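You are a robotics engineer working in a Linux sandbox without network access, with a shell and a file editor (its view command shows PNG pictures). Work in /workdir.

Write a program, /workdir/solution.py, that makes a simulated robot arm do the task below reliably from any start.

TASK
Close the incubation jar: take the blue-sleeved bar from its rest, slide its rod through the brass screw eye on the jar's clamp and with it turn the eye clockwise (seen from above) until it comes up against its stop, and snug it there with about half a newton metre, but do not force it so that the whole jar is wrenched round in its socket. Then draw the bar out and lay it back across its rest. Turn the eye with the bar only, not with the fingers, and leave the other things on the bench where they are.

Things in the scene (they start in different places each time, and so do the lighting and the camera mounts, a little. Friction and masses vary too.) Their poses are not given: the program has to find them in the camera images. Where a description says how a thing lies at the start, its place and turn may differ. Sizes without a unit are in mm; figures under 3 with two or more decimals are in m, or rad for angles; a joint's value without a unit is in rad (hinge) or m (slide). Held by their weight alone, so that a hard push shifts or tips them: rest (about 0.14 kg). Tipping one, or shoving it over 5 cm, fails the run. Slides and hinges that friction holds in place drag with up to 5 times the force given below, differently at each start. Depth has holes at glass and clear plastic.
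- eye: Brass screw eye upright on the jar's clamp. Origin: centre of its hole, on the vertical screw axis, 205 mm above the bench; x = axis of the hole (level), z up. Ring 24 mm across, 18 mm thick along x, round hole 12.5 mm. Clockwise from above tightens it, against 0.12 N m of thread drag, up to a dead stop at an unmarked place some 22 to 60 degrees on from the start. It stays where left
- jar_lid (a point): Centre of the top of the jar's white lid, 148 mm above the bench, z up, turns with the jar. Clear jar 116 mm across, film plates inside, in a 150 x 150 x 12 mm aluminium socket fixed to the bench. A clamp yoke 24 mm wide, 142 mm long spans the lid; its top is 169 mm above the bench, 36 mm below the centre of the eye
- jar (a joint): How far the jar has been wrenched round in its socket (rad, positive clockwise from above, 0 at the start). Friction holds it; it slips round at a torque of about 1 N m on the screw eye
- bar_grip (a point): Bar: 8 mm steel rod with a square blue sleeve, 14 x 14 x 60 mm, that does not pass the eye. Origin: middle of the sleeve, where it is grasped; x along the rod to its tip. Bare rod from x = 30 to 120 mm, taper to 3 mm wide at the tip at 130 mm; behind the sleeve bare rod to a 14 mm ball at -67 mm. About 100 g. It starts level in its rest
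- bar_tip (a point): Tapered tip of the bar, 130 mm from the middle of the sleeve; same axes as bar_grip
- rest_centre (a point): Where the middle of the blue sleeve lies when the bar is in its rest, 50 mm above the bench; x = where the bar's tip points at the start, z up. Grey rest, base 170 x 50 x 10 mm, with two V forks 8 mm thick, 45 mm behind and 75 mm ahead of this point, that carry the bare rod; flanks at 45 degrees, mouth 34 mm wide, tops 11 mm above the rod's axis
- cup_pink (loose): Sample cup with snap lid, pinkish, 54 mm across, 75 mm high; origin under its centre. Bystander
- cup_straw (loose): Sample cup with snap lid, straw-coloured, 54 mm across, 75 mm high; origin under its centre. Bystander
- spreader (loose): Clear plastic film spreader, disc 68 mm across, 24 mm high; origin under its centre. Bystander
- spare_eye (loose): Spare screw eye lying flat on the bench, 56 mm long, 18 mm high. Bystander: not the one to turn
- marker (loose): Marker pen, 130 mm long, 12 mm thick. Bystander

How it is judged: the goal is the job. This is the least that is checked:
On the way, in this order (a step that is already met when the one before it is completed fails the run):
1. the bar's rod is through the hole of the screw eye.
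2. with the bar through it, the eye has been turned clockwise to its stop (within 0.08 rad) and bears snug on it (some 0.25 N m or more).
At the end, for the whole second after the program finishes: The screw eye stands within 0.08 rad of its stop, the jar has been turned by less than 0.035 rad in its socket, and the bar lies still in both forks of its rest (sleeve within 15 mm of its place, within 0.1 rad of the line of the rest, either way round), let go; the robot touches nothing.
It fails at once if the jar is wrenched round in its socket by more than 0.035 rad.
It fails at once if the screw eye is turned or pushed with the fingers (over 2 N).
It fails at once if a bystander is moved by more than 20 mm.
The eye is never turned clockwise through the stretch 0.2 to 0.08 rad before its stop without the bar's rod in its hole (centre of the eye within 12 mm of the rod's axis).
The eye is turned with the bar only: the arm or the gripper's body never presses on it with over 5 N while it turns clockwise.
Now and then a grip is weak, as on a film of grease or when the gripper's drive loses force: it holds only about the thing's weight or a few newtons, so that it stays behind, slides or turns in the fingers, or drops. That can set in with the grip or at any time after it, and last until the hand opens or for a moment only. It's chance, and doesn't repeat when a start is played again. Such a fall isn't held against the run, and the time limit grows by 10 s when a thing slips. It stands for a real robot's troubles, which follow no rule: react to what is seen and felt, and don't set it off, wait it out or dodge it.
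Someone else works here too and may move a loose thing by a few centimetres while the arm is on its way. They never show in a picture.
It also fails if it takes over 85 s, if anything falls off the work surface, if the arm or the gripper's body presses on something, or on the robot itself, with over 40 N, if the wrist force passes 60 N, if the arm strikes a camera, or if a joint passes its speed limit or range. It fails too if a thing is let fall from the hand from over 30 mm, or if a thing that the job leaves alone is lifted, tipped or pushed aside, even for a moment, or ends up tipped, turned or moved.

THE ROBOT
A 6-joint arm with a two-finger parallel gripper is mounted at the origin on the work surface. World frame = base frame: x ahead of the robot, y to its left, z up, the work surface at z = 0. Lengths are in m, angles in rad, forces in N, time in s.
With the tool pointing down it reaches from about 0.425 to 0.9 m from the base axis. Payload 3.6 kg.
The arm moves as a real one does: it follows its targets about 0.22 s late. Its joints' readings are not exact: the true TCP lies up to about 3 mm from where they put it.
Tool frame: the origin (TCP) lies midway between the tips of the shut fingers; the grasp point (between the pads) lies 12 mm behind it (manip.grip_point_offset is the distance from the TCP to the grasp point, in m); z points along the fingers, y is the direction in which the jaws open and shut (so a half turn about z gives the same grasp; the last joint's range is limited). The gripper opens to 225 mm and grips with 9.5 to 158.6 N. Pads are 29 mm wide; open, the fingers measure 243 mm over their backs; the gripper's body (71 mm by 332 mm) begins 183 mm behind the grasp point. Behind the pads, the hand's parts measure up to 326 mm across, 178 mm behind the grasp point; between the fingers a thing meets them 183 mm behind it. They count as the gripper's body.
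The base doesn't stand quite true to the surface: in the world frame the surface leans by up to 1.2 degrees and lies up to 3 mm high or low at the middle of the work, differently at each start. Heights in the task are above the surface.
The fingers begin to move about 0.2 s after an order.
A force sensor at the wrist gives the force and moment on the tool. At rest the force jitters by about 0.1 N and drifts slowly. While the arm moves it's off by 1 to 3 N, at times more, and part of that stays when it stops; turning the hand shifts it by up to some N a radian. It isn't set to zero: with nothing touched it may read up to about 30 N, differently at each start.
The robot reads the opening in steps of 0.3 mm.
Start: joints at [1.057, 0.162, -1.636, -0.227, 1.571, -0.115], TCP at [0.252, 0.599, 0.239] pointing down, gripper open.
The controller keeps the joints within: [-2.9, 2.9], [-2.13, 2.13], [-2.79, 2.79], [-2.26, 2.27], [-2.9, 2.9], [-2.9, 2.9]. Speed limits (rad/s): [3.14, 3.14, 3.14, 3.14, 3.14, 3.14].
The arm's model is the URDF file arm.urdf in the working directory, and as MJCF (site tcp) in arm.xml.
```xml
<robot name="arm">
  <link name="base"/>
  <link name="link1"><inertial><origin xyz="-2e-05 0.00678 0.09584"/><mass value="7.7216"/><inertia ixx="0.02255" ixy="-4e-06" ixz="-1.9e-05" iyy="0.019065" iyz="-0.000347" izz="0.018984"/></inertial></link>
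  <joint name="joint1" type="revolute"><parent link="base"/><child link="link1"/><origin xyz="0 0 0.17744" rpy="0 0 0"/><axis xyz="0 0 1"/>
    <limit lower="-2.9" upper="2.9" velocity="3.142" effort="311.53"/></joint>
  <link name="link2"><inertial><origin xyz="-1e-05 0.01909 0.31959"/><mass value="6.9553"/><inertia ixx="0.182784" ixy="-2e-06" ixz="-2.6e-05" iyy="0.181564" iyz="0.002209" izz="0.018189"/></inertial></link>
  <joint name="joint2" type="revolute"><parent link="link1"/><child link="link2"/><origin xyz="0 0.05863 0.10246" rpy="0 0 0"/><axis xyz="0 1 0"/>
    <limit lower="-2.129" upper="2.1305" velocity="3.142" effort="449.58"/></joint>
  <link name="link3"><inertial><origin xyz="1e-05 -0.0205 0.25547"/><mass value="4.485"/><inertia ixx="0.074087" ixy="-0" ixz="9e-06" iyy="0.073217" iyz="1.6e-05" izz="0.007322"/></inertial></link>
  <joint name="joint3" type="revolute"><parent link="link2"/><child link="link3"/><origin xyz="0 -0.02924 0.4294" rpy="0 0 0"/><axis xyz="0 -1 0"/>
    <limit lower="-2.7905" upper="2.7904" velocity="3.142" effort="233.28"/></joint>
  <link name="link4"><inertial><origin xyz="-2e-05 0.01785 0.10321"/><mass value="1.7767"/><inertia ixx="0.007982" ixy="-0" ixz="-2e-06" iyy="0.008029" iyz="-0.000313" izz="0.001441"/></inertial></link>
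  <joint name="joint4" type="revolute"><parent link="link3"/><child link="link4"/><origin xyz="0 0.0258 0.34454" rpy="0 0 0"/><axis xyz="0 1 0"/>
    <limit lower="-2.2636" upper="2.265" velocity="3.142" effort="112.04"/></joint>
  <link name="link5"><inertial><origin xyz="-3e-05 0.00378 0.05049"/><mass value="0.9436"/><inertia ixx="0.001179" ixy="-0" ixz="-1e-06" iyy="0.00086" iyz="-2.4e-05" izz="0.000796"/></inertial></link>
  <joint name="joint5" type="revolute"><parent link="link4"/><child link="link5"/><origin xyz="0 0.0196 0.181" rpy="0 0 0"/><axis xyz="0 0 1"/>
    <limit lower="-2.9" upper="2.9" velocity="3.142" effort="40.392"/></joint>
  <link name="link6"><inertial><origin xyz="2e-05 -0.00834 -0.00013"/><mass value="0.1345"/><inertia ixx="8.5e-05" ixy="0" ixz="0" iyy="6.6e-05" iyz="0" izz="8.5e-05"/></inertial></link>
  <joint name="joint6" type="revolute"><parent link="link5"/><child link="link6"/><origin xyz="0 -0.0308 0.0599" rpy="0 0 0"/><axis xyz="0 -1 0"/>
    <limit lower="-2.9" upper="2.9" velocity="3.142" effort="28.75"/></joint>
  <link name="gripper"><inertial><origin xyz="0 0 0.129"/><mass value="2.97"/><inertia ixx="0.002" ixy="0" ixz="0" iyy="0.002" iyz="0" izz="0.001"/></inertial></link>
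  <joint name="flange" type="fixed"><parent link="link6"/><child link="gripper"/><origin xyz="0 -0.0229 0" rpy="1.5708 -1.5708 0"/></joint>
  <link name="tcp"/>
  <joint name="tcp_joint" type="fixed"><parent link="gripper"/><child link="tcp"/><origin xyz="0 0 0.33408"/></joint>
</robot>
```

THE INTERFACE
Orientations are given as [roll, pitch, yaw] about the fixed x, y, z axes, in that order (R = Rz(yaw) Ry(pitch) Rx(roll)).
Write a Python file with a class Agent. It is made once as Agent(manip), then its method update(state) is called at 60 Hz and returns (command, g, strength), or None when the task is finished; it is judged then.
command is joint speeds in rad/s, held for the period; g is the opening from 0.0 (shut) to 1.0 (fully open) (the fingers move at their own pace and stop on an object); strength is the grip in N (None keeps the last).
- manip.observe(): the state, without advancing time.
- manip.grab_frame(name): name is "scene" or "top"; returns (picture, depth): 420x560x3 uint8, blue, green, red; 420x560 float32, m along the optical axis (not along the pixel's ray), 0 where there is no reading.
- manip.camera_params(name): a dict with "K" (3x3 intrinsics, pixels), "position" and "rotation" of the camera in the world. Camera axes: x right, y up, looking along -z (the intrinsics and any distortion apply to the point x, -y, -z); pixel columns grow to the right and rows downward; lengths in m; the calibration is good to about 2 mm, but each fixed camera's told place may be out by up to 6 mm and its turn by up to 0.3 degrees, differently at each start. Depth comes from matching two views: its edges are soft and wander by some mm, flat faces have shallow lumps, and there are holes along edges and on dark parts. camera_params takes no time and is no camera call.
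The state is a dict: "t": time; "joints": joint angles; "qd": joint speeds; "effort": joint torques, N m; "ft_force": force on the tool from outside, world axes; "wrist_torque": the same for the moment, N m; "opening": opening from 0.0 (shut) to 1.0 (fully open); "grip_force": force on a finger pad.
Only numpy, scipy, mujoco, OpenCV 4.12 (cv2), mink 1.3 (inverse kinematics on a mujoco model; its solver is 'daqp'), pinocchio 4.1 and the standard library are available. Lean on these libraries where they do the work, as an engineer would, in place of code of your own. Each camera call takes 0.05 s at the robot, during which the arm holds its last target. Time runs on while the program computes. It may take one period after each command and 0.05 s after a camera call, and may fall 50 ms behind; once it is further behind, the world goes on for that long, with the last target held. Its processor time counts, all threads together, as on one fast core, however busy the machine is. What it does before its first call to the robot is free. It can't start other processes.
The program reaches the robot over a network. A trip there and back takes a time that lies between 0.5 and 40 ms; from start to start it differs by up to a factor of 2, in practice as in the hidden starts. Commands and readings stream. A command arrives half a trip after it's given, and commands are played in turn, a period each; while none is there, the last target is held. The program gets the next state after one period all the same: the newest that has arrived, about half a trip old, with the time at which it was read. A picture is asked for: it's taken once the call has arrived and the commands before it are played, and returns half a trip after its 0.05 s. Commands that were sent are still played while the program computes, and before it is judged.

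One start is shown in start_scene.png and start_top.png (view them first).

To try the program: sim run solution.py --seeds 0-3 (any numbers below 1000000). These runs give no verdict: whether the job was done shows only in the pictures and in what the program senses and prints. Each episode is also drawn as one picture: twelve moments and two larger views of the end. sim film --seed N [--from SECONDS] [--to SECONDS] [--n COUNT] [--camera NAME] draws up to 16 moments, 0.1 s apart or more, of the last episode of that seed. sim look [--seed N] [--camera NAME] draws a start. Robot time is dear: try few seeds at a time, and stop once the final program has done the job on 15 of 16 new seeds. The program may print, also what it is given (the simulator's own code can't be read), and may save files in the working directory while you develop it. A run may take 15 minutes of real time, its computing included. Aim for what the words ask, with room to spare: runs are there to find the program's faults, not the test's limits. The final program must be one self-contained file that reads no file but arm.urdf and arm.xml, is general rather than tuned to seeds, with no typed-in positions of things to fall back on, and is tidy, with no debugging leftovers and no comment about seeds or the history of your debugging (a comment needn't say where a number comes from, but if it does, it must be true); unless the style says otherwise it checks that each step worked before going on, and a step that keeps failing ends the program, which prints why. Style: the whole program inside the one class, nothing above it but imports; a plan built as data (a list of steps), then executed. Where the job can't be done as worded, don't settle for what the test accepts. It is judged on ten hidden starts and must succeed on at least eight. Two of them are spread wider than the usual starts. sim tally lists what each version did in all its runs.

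View /workdir/start_scene.png

View /workdir/start_top.png

```bash
cd /workdir; ls -la; cat arm.xml; sim --help; sim run --help; nproc
```

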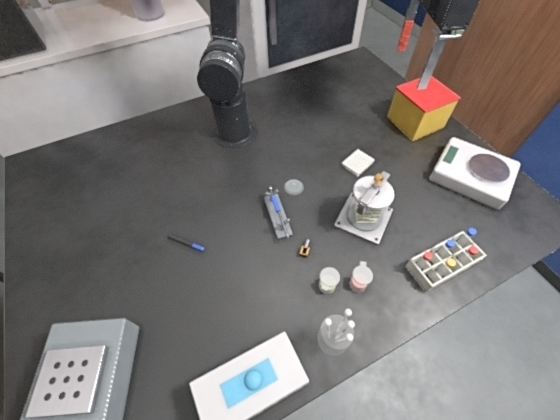

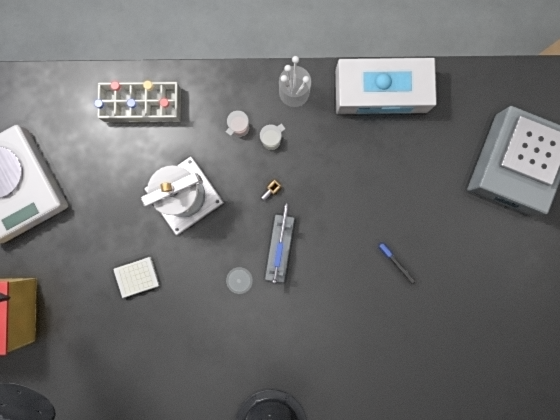

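```text
total 596
drwxr-xr-x  3 agent agent   4096 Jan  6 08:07 .
drwxr-xr-x 23 root  root    4096 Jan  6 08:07 ..
-rw-r--r--  1 agent agent   3061 Jan  1  1970 arm.urdf
-rw-r--r--  1 agent agent   2094 Jan  1  1970 arm.xml
drwxr-xr-x  2 agent agent   4096 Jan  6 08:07 pics
-rw-r--r--  1 agent agent 303302 Jan  1  1970 start_scene.png
-rw-r--r--  1 agent agent 281543 Jan  1  1970 start_top.png
<mujoco model="arm">
  <compiler angle="radian" eulerseq="XYZ"/>
  <worldbody>
    <body name="link1" pos="0 0 0.17744" euler="0 0 0">
      <joint name="joint1" axis="0 0 1" range="-2.9 2.9" armature="2.24"/>
      <inertial pos="-2e-05 0.00678 0.09584" mass="7.7216" fullinertia="0.02255 0.019065 0.018984 -4e-06 -1.9e-05 -0.000347"/>
      <body name="link2" pos="0 0.05863 0.10246" euler="0 0 0">
        <joint name="joint2" axis="0 1 0" range="-2.129 2.1305" armature="3.46"/>
        <inertial pos="-1e-05 0.01909 0.31959" mass="6.9553" fullinertia="0.182784 0.181564 0.018189 -2e-06 -2.6e-05 0.002209"/>
        <body name="link3" pos="0 -0.02924 0.4294" euler="0 0 0">
          <joint name="joint3" axis="0 -1 0" range="-2.7905 2.7904" armature="1.23"/>
          <inertial pos="1e-05 -0.0205 0.25547" mass="4.485" fullinertia="0.074087 0.073217 0.007322 -0 9e-06 1.6e-05"/>
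          <body name="link4" pos="0 0.0258 0.34454" euler="0 0 0">
            <joint name="joint4" axis="0 1 0" range="-2.2636 2.265" armature="0.76"/>
            <inertial pos="-2e-05 0.01785 0.10321" mass="1.7767" fullinertia="0.007982 0.008029 0.001441 -0 -2e-06 -0.000313"/>
            <body name="link5" pos="0 0.0196 0.181" euler="0 0 0">
              <joint name="joint5" axis="0 0 1" range="-2.9 2.9" armature="0.26"/>
              <inertial pos="-3e-05 0.00378 0.05049" mass="0.9436" fullinertia="0.001179 0.00086 0.000796 -0 -1e-06 -2.4e-05"/>
              <body name="link6" pos="0 -0.0308 0.0599" euler="0 0 0">
                <joint name="joint6" axis="0 -1 0" range="-2.9 2.9" armature="0.147"/>
                <inertial pos="2e-05 -0.00834 -0.00013" mass="0.1345" fullinertia="8.5e-05 6.6e-05 8.5e-05 0 0 0"/>
                <body name="gripper" pos="0 -0.0229 0" euler="1.5708 -1.5708 0">
                  <inertial pos="0 0 0.129" mass="2.97" diaginertia="0.002 0.002 0.001"/>
                  <site name="tcp" pos="0 0 0.33408"/>
                </body>
              </body>
            </body>
          </body>
        </body>
      </body>
    </body>
  </worldbody>
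</mujoco>usage: sim [-h] {run,look,film,tally} ...

positional arguments:
  {run,look,film,tally}

options:
  -h, --help            show this help message and exit
usage: sim run [-h] [--seeds SEEDS] [--film] program

positional arguments:
  program

options:
  -h, --help     show this help message and exit
  --seeds SEEDS
  --film
4
```

```bash
cd /workdir; sim look --help; sim film --help; mkdir -p dev; cat > dev/grab.py <<'E'
import numpy as np, pickle, time, os
class Agent:
    def __init__(s, manip):
        s.m=manip; s.n=0
    def update(s, st):
        s.n+=1
        if s.n<3: return np.zeros(6),1.0,None
        d={'st':st,'off':s.m.grip_point_offset}
        for c in('scene','top'):
            d[c]=[s.m.grab_frame(c) for i in range(4)]
            d[c+'_p']=s.m.camera_params(c)
        print(st, d['scene_p'],d['top_p'],[a for a in dir(s.m) if a[0]!='_'])
        pickle.dump(d,open('/workdir/dev/f_%d.pkl'%(time.time()*1000),'wb'))
        return None
E
time sim run dev/grab.py --seeds 0-5; ls dev pics
```

```text
usage: sim look [-h] [--seed SEED] [--camera CAMERA]

options:
  -h, --help       show this help message and exit
  --seed SEED
  --camera CAMERA
usage: sim film [-h] [--seed SEED] [--from START] [--to STOP] [--n N]
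                [--camera CAMERA]

options:
  -h, --help       show this help message and exit
  --seed SEED
  --from START
  --to STOP
  --n N
  --camera CAMERA
seed 0: ran (1.8 s)
  peaks (forces smoothed over 0.04 s; joint_speed as a share of its limit): {'wrist_N': 0.28, 'joint_speed': 0.0}
  printed:
    {'t': 0.0333, 'joints': array([ 1.05668345,  0.1618291 , -1.63625935, -0.22643531,  1.57080806,
           -0.11530567]), 'qd': array([ 9.16769313e-04, -4.32162078e-04, -3.34385417e-04,  8.09483655e-05,
            4.44015500e-04,  3.99490429e-04]), 'effort': array([-2.25916868e-01, -5.13793446e+01,  4.60461737e+01, -1.10312443e+01,
           -1.69094270e-02, -2.65386299e-04]), 'ft_force': array([  4.77881041,   8.79927057, -14.13872036]), 'wrist_torque': array([ 0.20831795, -0.27690866, -0.10709552]), 'grip_force': 0.0, 'opening': 1.0001867828871298} {'K': array([[304.75614699,   0.        , 283.20913161],
           [  0.        , 304.75614699, 211.24669102],
           [  0.        ,   0.        ,   1.        ]]), 'position': array([ 0.95724453, -0.24229314,  0.88478   ]), 'rotation': array([ 0.54400697, -0.01319371,  1.15116746])} {'K': array([[502.96533273,   0.        , 283.54831585],
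           [  0.        , 502.96533273, 208.53176239],
           [  0.        ,   0.        ,   1.        ]]), 'position': array([ 0.45933688, -0.07225152,  1.27703488]), 'rotation': array([ 0.08852441,  0.00901024, -1.57814712])} ['IKError', 'camera_params', 'grab_frame', 'grip_point_offset', 'observe']
seed 1: ran (1.82 s)
  peaks (forces smoothed over 0.04 s; joint_speed as a share of its limit): {'wrist_N': 0.3, 'joint_speed': 0.0}
  printed:
    {'t': 0.0333, 'joints': array([ 1.0567158 ,  0.1618178 , -1.63630553, -0.226418  ,  1.57082678,
           -0.11530123]), 'qd': array([-6.08065720e-04,  6.22903238e-05, -1.03911928e-04, -1.08047439e-04,
            2.39324363e-04, -4.56088092e-04]), 'effort': array([-8.37239144e-01, -5.93453758e+01,  4.61859585e+01, -1.11131231e+01,
           -5.42298933e-02, -1.92061315e-03]), 'ft_force': array([ 1.24956387, -8.42710011, -3.21679234]), 'wrist_torque': array([-0.08690918,  0.02744796, -0.10051329]), 'grip_force': 0.0, 'opening': 1.0001867828871298} {'K': array([[304.75614699,   0.        , 283.20913161],
           [  0.        , 304.75614699, 211.24669102],
           [  0.        ,   0.        ,   1.        ]]), 'position': array([ 0.97410417, -0.25517828,  0.84073968]), 'rotation': array([0.58858253, 0.00389667, 1.09614611])} {'K': array([[502.96533273,   0.        , 283.54831585],
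           [  0.        , 502.96533273, 208.53176239],
           [  0.        ,   0.        ,   1.        ]]), 'position': array([ 0.46198898, -0.04635874,  1.29775549]), 'rotation': array([ 8.10407609e-02,  6.60863410e-05, -1.59125471e+00])} ['IKError', 'camera_params', 'grab_frame', 'grip_point_offset', 'observe']
seed 2: ran (1.84 s)
  peaks (forces smoothed over 0.04 s; joint_speed as a share of its limit): {'wrist_N': 0.27, 'joint_speed': 0.0}
  printed:
    {'t': 0.025, 'joints': array([ 1.05671244,  0.16184163, -1.63628319, -0.22641707,  1.57081971,
           -0.11530018]), 'qd': array([ 0.0002873 ,  0.00023584, -0.00100193, -0.00040313, -0.00057707,
            0.00028433]), 'effort': array([-7.19498722e-02, -5.15952036e+01,  4.59594981e+01, -1.10145968e+01,
           -5.21387639e-03, -7.54005616e-04]), 'ft_force': array([ -0.35309953,  -3.04923132, -12.10100127]), 'wrist_torque': array([ 0.13108793,  0.17694347, -0.04374944]), 'grip_force': 0.0, 'opening': 1.0001867828871298} {'K': array([[304.75614699,   0.        , 283.20913161],
           [  0.        , 304.75614699, 211.24669102],
           [  0.        ,   0.        ,   1.        ]]), 'position': array([ 0.97257897, -0.23693791,  0.86754848]), 'rotation': array([ 0.54426571, -0.00229946,  1.17296273])} {'K': array([[502.96533273,   0.        , 283.54831585],
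           [  0.        , 502.96533273, 208.53176239],
           [  0.        ,   0.        ,   1.        ]]), 'position': array([ 0.44718483, -0.04938243,  1.30226133]), 'rotation': array([ 0.09662679, -0.01235376, -1.55871195])} ['IKError', 'camera_params', 'grab_frame', 'grip_point_offset', 'observe']
seed 3: ran (1.85 s)
  peaks (forces smoothed over 0.04 s; joint_speed as a share of its limit): {'wrist_N': 0.28, 'joint_speed': 0.0}
  printed:
    {'t': 0.025, 'joints': array([ 1.05666212,  0.16185228, -1.63630961, -0.22644244,  1.57078688,
           -0.11531478]), 'qd': array([-4.60855117e-04,  1.23426092e-04,  8.64618353e-05,  4.63240664e-06,
           -2.86160125e-04,  3.94784143e-04]), 'effort': array([ 8.75397992e-01, -6.06307635e+01,  4.06297751e+01, -1.09977609e+01,
            7.41671735e-02, -3.30010999e-03]), 'ft_force': array([4.19995797, 0.16586815, 0.98589352]), 'wrist_torque': array([ 0.03076578, -0.06478569, -0.03751752]), 'grip_force': 0.0, 'opening': 1.0001867828871298} {'K': array([[304.75614699,   0.        , 283.20913161],
           [  0.        , 304.75614699, 211.24669102],
           [  0.        ,   0.        ,   1.        ]]), 'position': array([ 0.95811983, -0.24674472,  0.87612562]), 'rotation': array([ 0.53010673, -0.00913583,  1.15069362])} {'K': array([[502.96533273,   0.        , 283.54831585],
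           [  0.        , 502.96533273, 208.53176239],
           [  0.        ,   0.        ,   1.        ]]), 'position': array([ 0.44004979, -0.05478754,  1.29742995]), 'rotation': array([ 0.08390576,  0.01386892, -1.54718268])} ['IKError', 'camera_params', 'grab_frame', 'grip_point_offset', 'observe']
seed 4: ran (1.8 s)
  peaks (forces smoothed over 0.04 s; joint_speed as a share of its limit): {'wrist_N': 0.3, 'joint_speed': 0.0}
  printed:
    {'t': 0.0333, 'joints': array([ 1.05672686,  0.16182626, -1.63629435, -0.2264658 ,  1.57082125,
           -0.11529937]), 'qd': array([-1.88503862e-04,  4.39716410e-05,  6.57700601e-05,  1.17635170e-03,
            3.09867492e-04,  1.48581623e-04]), 'effort': array([-5.47523488e-01, -5.04297121e+01,  4.61674827e+01, -1.11059872e+01,
           -3.43113933e-02,  2.79535922e-03]), 'ft_force': array([-10.38392686,  -0.98894113,  -2.64445465]), 'wrist_torque': array([ 0.0041495 ,  0.32556526, -0.11575012]), 'grip_force': 0.0, 'opening': 1.0001867828871298} {'K': array([[304.75614699,   0.        , 283.20913161],
           [  0.        , 304.75614699, 211.24669102],
           [  0.        ,   0.        ,   1.        ]]), 'position': array([ 0.98236956, -0.21364971,  0.87002776]), 'rotation': array([0.58649099, 0.01657713, 1.15749241])} {'K': array([[502.96533273,   0.        , 283.54831585],
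           [  0.        , 502.96533273, 208.53176239],
           [  0.        ,   0.        ,   1.        ]]), 'position': array([ 0.45832319, -0.05552237,  1.30149145]), 'rotation': array([ 0.09146762,  0.01350352, -1.55769032])} ['IKError', 'camera_params', 'grab_frame', 'grip_point_offset', 'observe']
seed 5: ran (1.81 s)
  peaks (forces smoothed over 0.04 s; joint_speed as a share of its limit): {'wrist_N': 0.32, 'joint_speed': 0.0}
  printed:
    {'t': 0.0333, 'joints': array([ 1.05670486,  0.16182896, -1.63632034, -0.226447  ,  1.57079089,
           -0.11530031]), 'qd': array([ 4.95735473e-04,  3.41230965e-04, -1.54615156e-04, -8.79244282e-05,
           -2.05736705e-04, -6.80204204e-05]), 'effort': array([-3.21701818e-01, -5.16378690e+01,  4.06310232e+01, -1.10045732e+01,
           -3.47431254e-02, -3.55820190e-03]), 'ft_force': array([  1.82837871, -10.21490081,  -1.60781719]), 'wrist_torque': array([-0.60848083, -0.18824618,  0.43301451]), 'grip_force': 0.0, 'opening': 1.0001867828871298} {'K': array([[304.75614699,   0.        , 283.20913161],
           [  0.        , 304.75614699, 211.24669102],
           [  0.        ,   0.        ,   1.        ]]), 'position': array([ 0.96369042, -0.26029644,  0.86720175]), 'rotation': array([ 0.55054214, -0.02359672,  1.13703672])} {'K': array([[502.96533273,   0.        , 283.54831585],
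           [  0.        , 502.96533273, 208.53176239],
           [  0.        ,   0.        ,   1.        ]]), 'position': array([ 0.45274549, -0.05863013,  1.28517361]), 'rotation': array([ 8.29209710e-02, -5.52946694e-05, -1.58691301e+00])} ['IKError', 'camera_params', 'grab_frame', 'grip_point_offset', 'observe']
seed 0 drawn, picture: /workdir/pics/film_6_0.png
seed 1 drawn, picture: /workdir/pics/film_6_1.png
seed 2 drawn, picture: /workdir/pics/film_6_2.png
seed 3 drawn, picture: /workdir/pics/film_6_3.png
seed 4 drawn, picture: /workdir/pics/film_6_4.png
seed 5 drawn, picture: /workdir/pics/film_6_5.png
6 run
dev:
f_1799222868049.pkl
f_1799222868051.pkl
f_1799222868056.pkl
f_1799222868065.pkl
f_1799222870683.pkl
f_1799222870698.pkl
grab.py

pics:
film_6_0.png
film_6_1.png
film_6_2.png
film_6_3.png
film_6_4.png
film_6_5.png

real	0m9.013s
user	0m0.022s
sys	0m0.000s
```

```bash
cd /workdir/dev; cat > v.py <<'E'
import pickle,glob,cv2,numpy as np
from scipy.spatial.transform import Rotation as Ro
fs=sorted(glob.glob('f_*.pkl'))
D=[pickle.load(open(f,'rb')) for f in fs]
def cloud(dep,p):
    K=p['K'];v,u=np.mgrid[:420,:560]
    P=np.stack([(u-K[0,2])/K[0,0]*dep,-(v-K[1,2])/K[1,1]*dep,-dep],-1)
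    return P@Ro.from_euler('xyz',p['rotation']).as_matrix().T+p['position']
def proj(X,p):
    K=p['K'];c=(X-p['position'])@Ro.from_euler('xyz',p['rotation']).as_matrix()
    return np.stack([K[0,2]+K[0,0]*c[...,0]/-c[...,2],K[1,2]-K[1,1]*c[...,1]/-c[...,2]],-1)
if __name__=='__main__':
    print(D[0]['off'],[d['top_p']['position'] for d in D])
    cv2.imwrite('all.png',np.vstack([np.hstack([d['top'][0][0] for d in D[i:i+3]]) for i in (0,3)]+[np.hstack([d['scene'][0][0] for d in D[i:i+3]]) for i in (0,3)]))
E
python v.py
```

View /workdir/dev/all.png

View /workdir/pics/film_6_0.png

```text
0.0115 [array([ 0.44718483, -0.04938243,  1.30226133]), array([ 0.46198898, -0.04635874,  1.29775549]), array([ 0.44004979, -0.05478754,  1.29742995]), array([ 0.45933688, -0.07225152,  1.27703488]), array([ 0.45274549, -0.05863013,  1.28517361]), array([ 0.45832319, -0.05552237,  1.30149145])]
```

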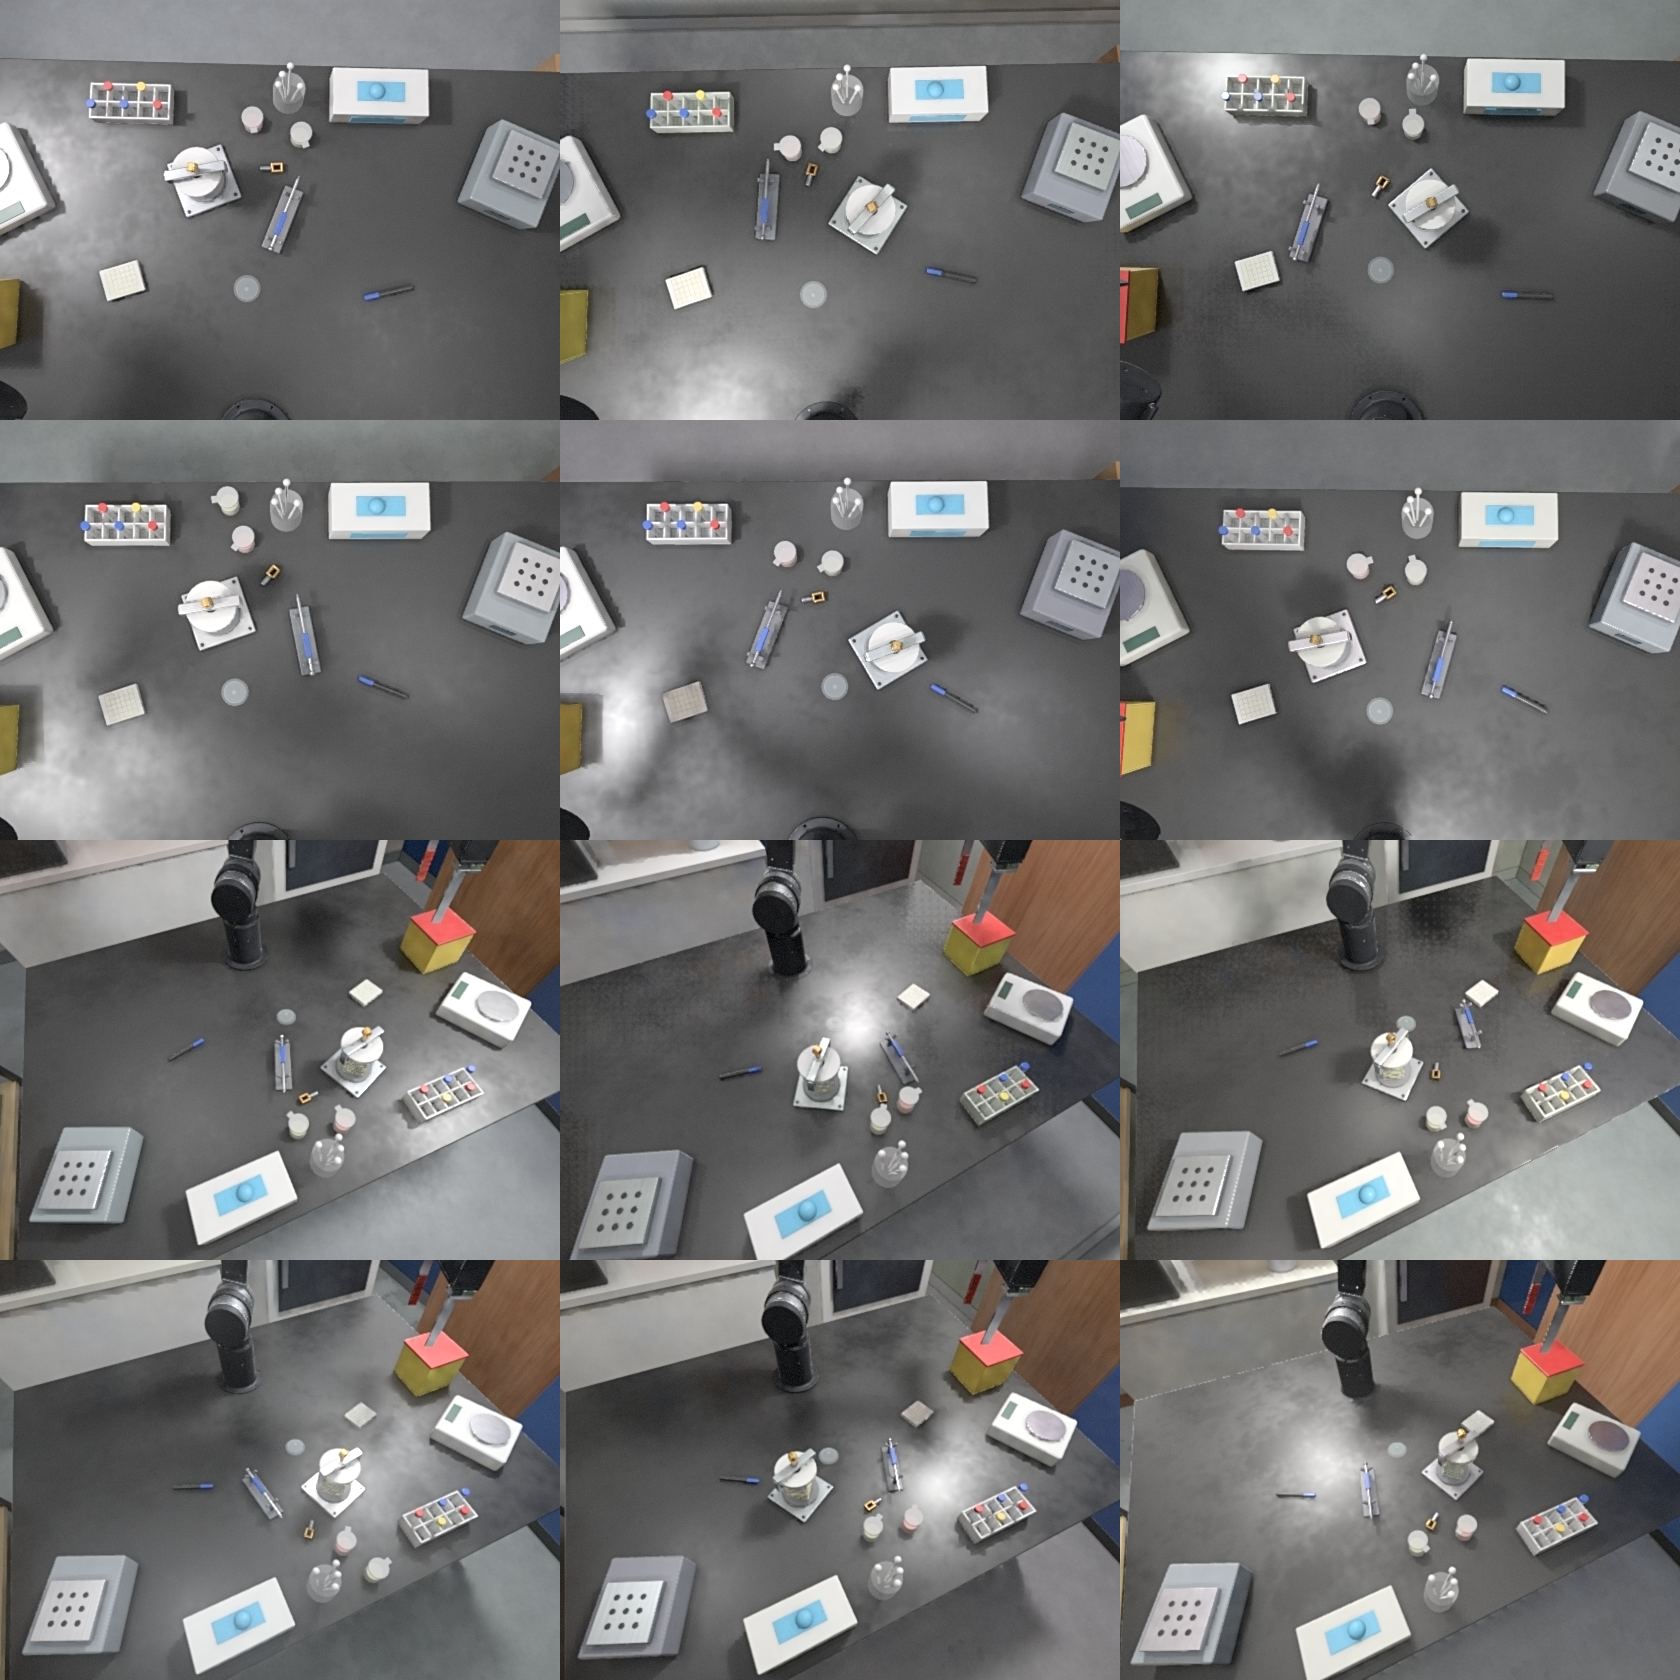

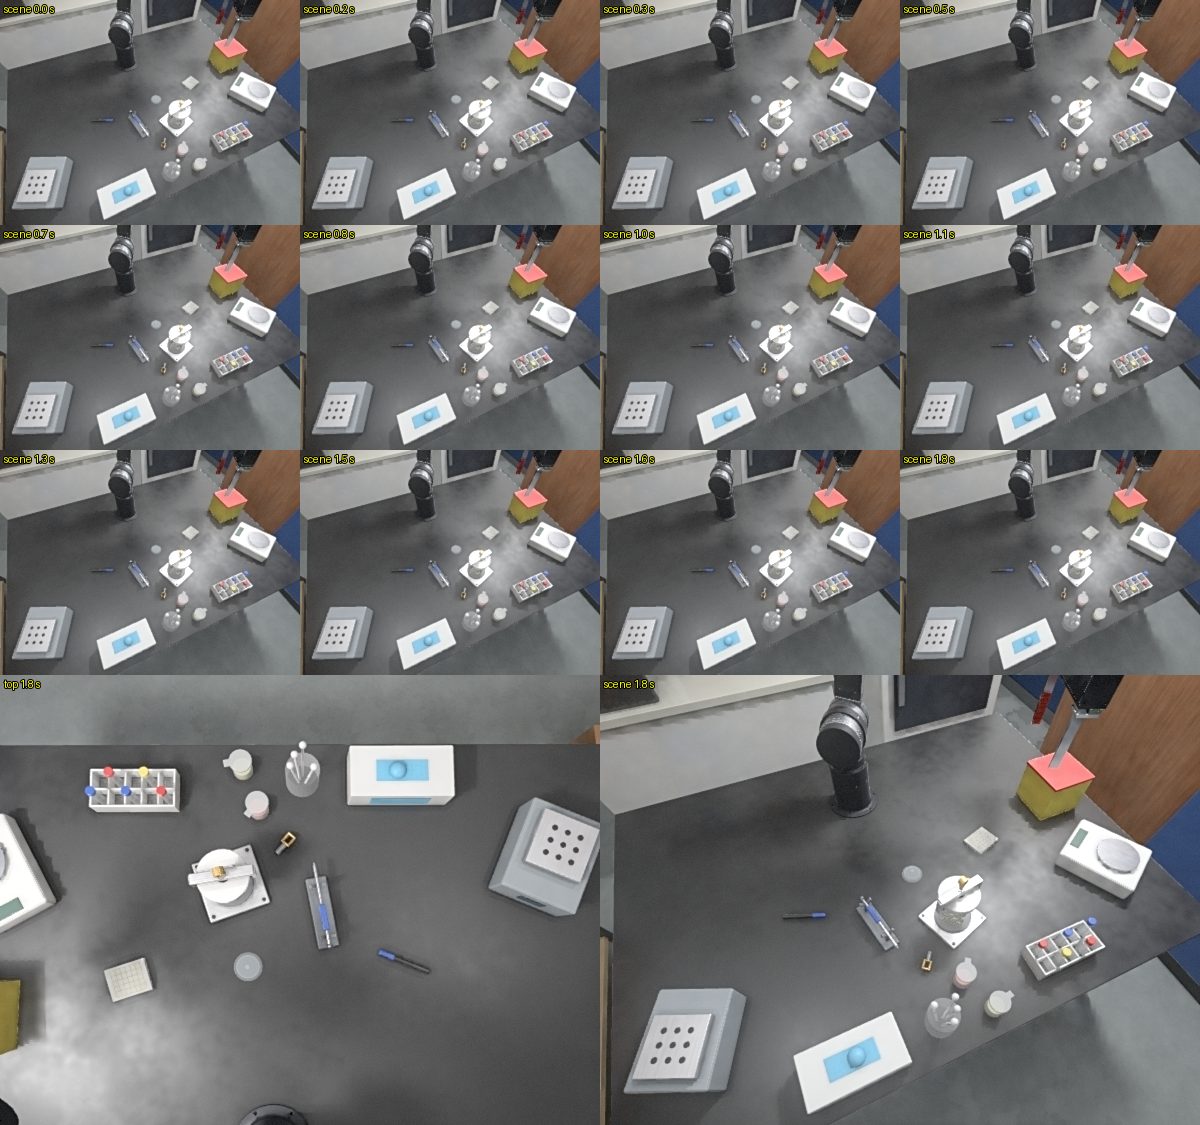

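```bash
cd /workdir/dev; cat > z.py <<'E'
from v import *
rows=[];rows2=[]
for d in D:
    im=np.mean([f[0] for f in d['top']],0).astype(np.uint8);dep=d['top'][0][1]
    P=cloud(dep,d['top_p']);h=cv2.cvtColor(im,cv2.COLOR_BGR2HSV)
    m=(h[...,0]>8)&(h[...,0]<28)&(h[...,1]>80)&(P[...,2]>.16)&(P[...,2]<.25)&(abs(P[...,1])<.35)&(P[...,0]>.3)
    e=np.median(P[m],0);print(e,m.sum());e[2]=.205
    mb=(h[...,0]>100)&(h[...,0]<125)&(h[...,1]>100)&(P[...,2]>.035)&(P[...,2]<.07)&(abs(P[...,1])<.25)&(P[...,0]>.3)&(P[...,0]<.75)
    b=np.median(P[mb],0);print('  ',b,mb.sum())
    for X,r,R in((e,16,rows),(b,50,rows2)):
      row=[]
      for c in('top','scene'):
        u,v=proj(X,d[c+'_p']).round().astype(int)
        a=d[c][0][0];im=np.mean([f[0] for f in d[c]],0).astype(np.uint8);z=cloud(d[c][0][1],d[c+'_p'])[...,2]
        zz=cv2.applyColorMap(np.clip((z-X[2]+.065)/.09*255,0,255).astype(np.uint8),cv2.COLORMAP_JET);zz[d[c][0][1]==0]=0
        for q in(a,im,zz): row.append(cv2.resize(q[v-r:v+r,u-r:u+r],(288,288),interpolation=cv2.INTER_NEAREST))
      R.append(np.hstack(row))
cv2.imwrite('e.png',np.vstack(rows));cv2.imwrite('b.png',np.vstack(rows2))
d=D[0];print(np.std(d['top'][0][0].astype(float)-d['top'][1][0]),np.median(abs(d['top'][0][1]-d['top'][1][1])))
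E
python z.py
```

View /workdir/dev/e.png

View /workdir/dev/b.png

```text
[0.63948845 0.13689817 0.21955023] 43
   [ 0.53350314 -0.05618433  0.05489235] 90
[ 0.55405546 -0.10965782  0.21226905] 58
   [0.56048905 0.1480036  0.0555737 ] 87
[ 0.54640155 -0.09666636  0.21292677] 58
   [0.4776944  0.21277284 0.05304982] 88
[0.61135399 0.09997643 0.2174091 ] 58
   [ 0.52729107 -0.11863104  0.05382911] 83
[ 0.50486475 -0.17406429  0.204913  ] 53
   [0.532249   0.14018135 0.05122092] 93
[0.53320098 0.15306817 0.21018458] 57
   [ 0.47317492 -0.12170015  0.05158148] 83
2.1626878711000415 0.0028843284
```

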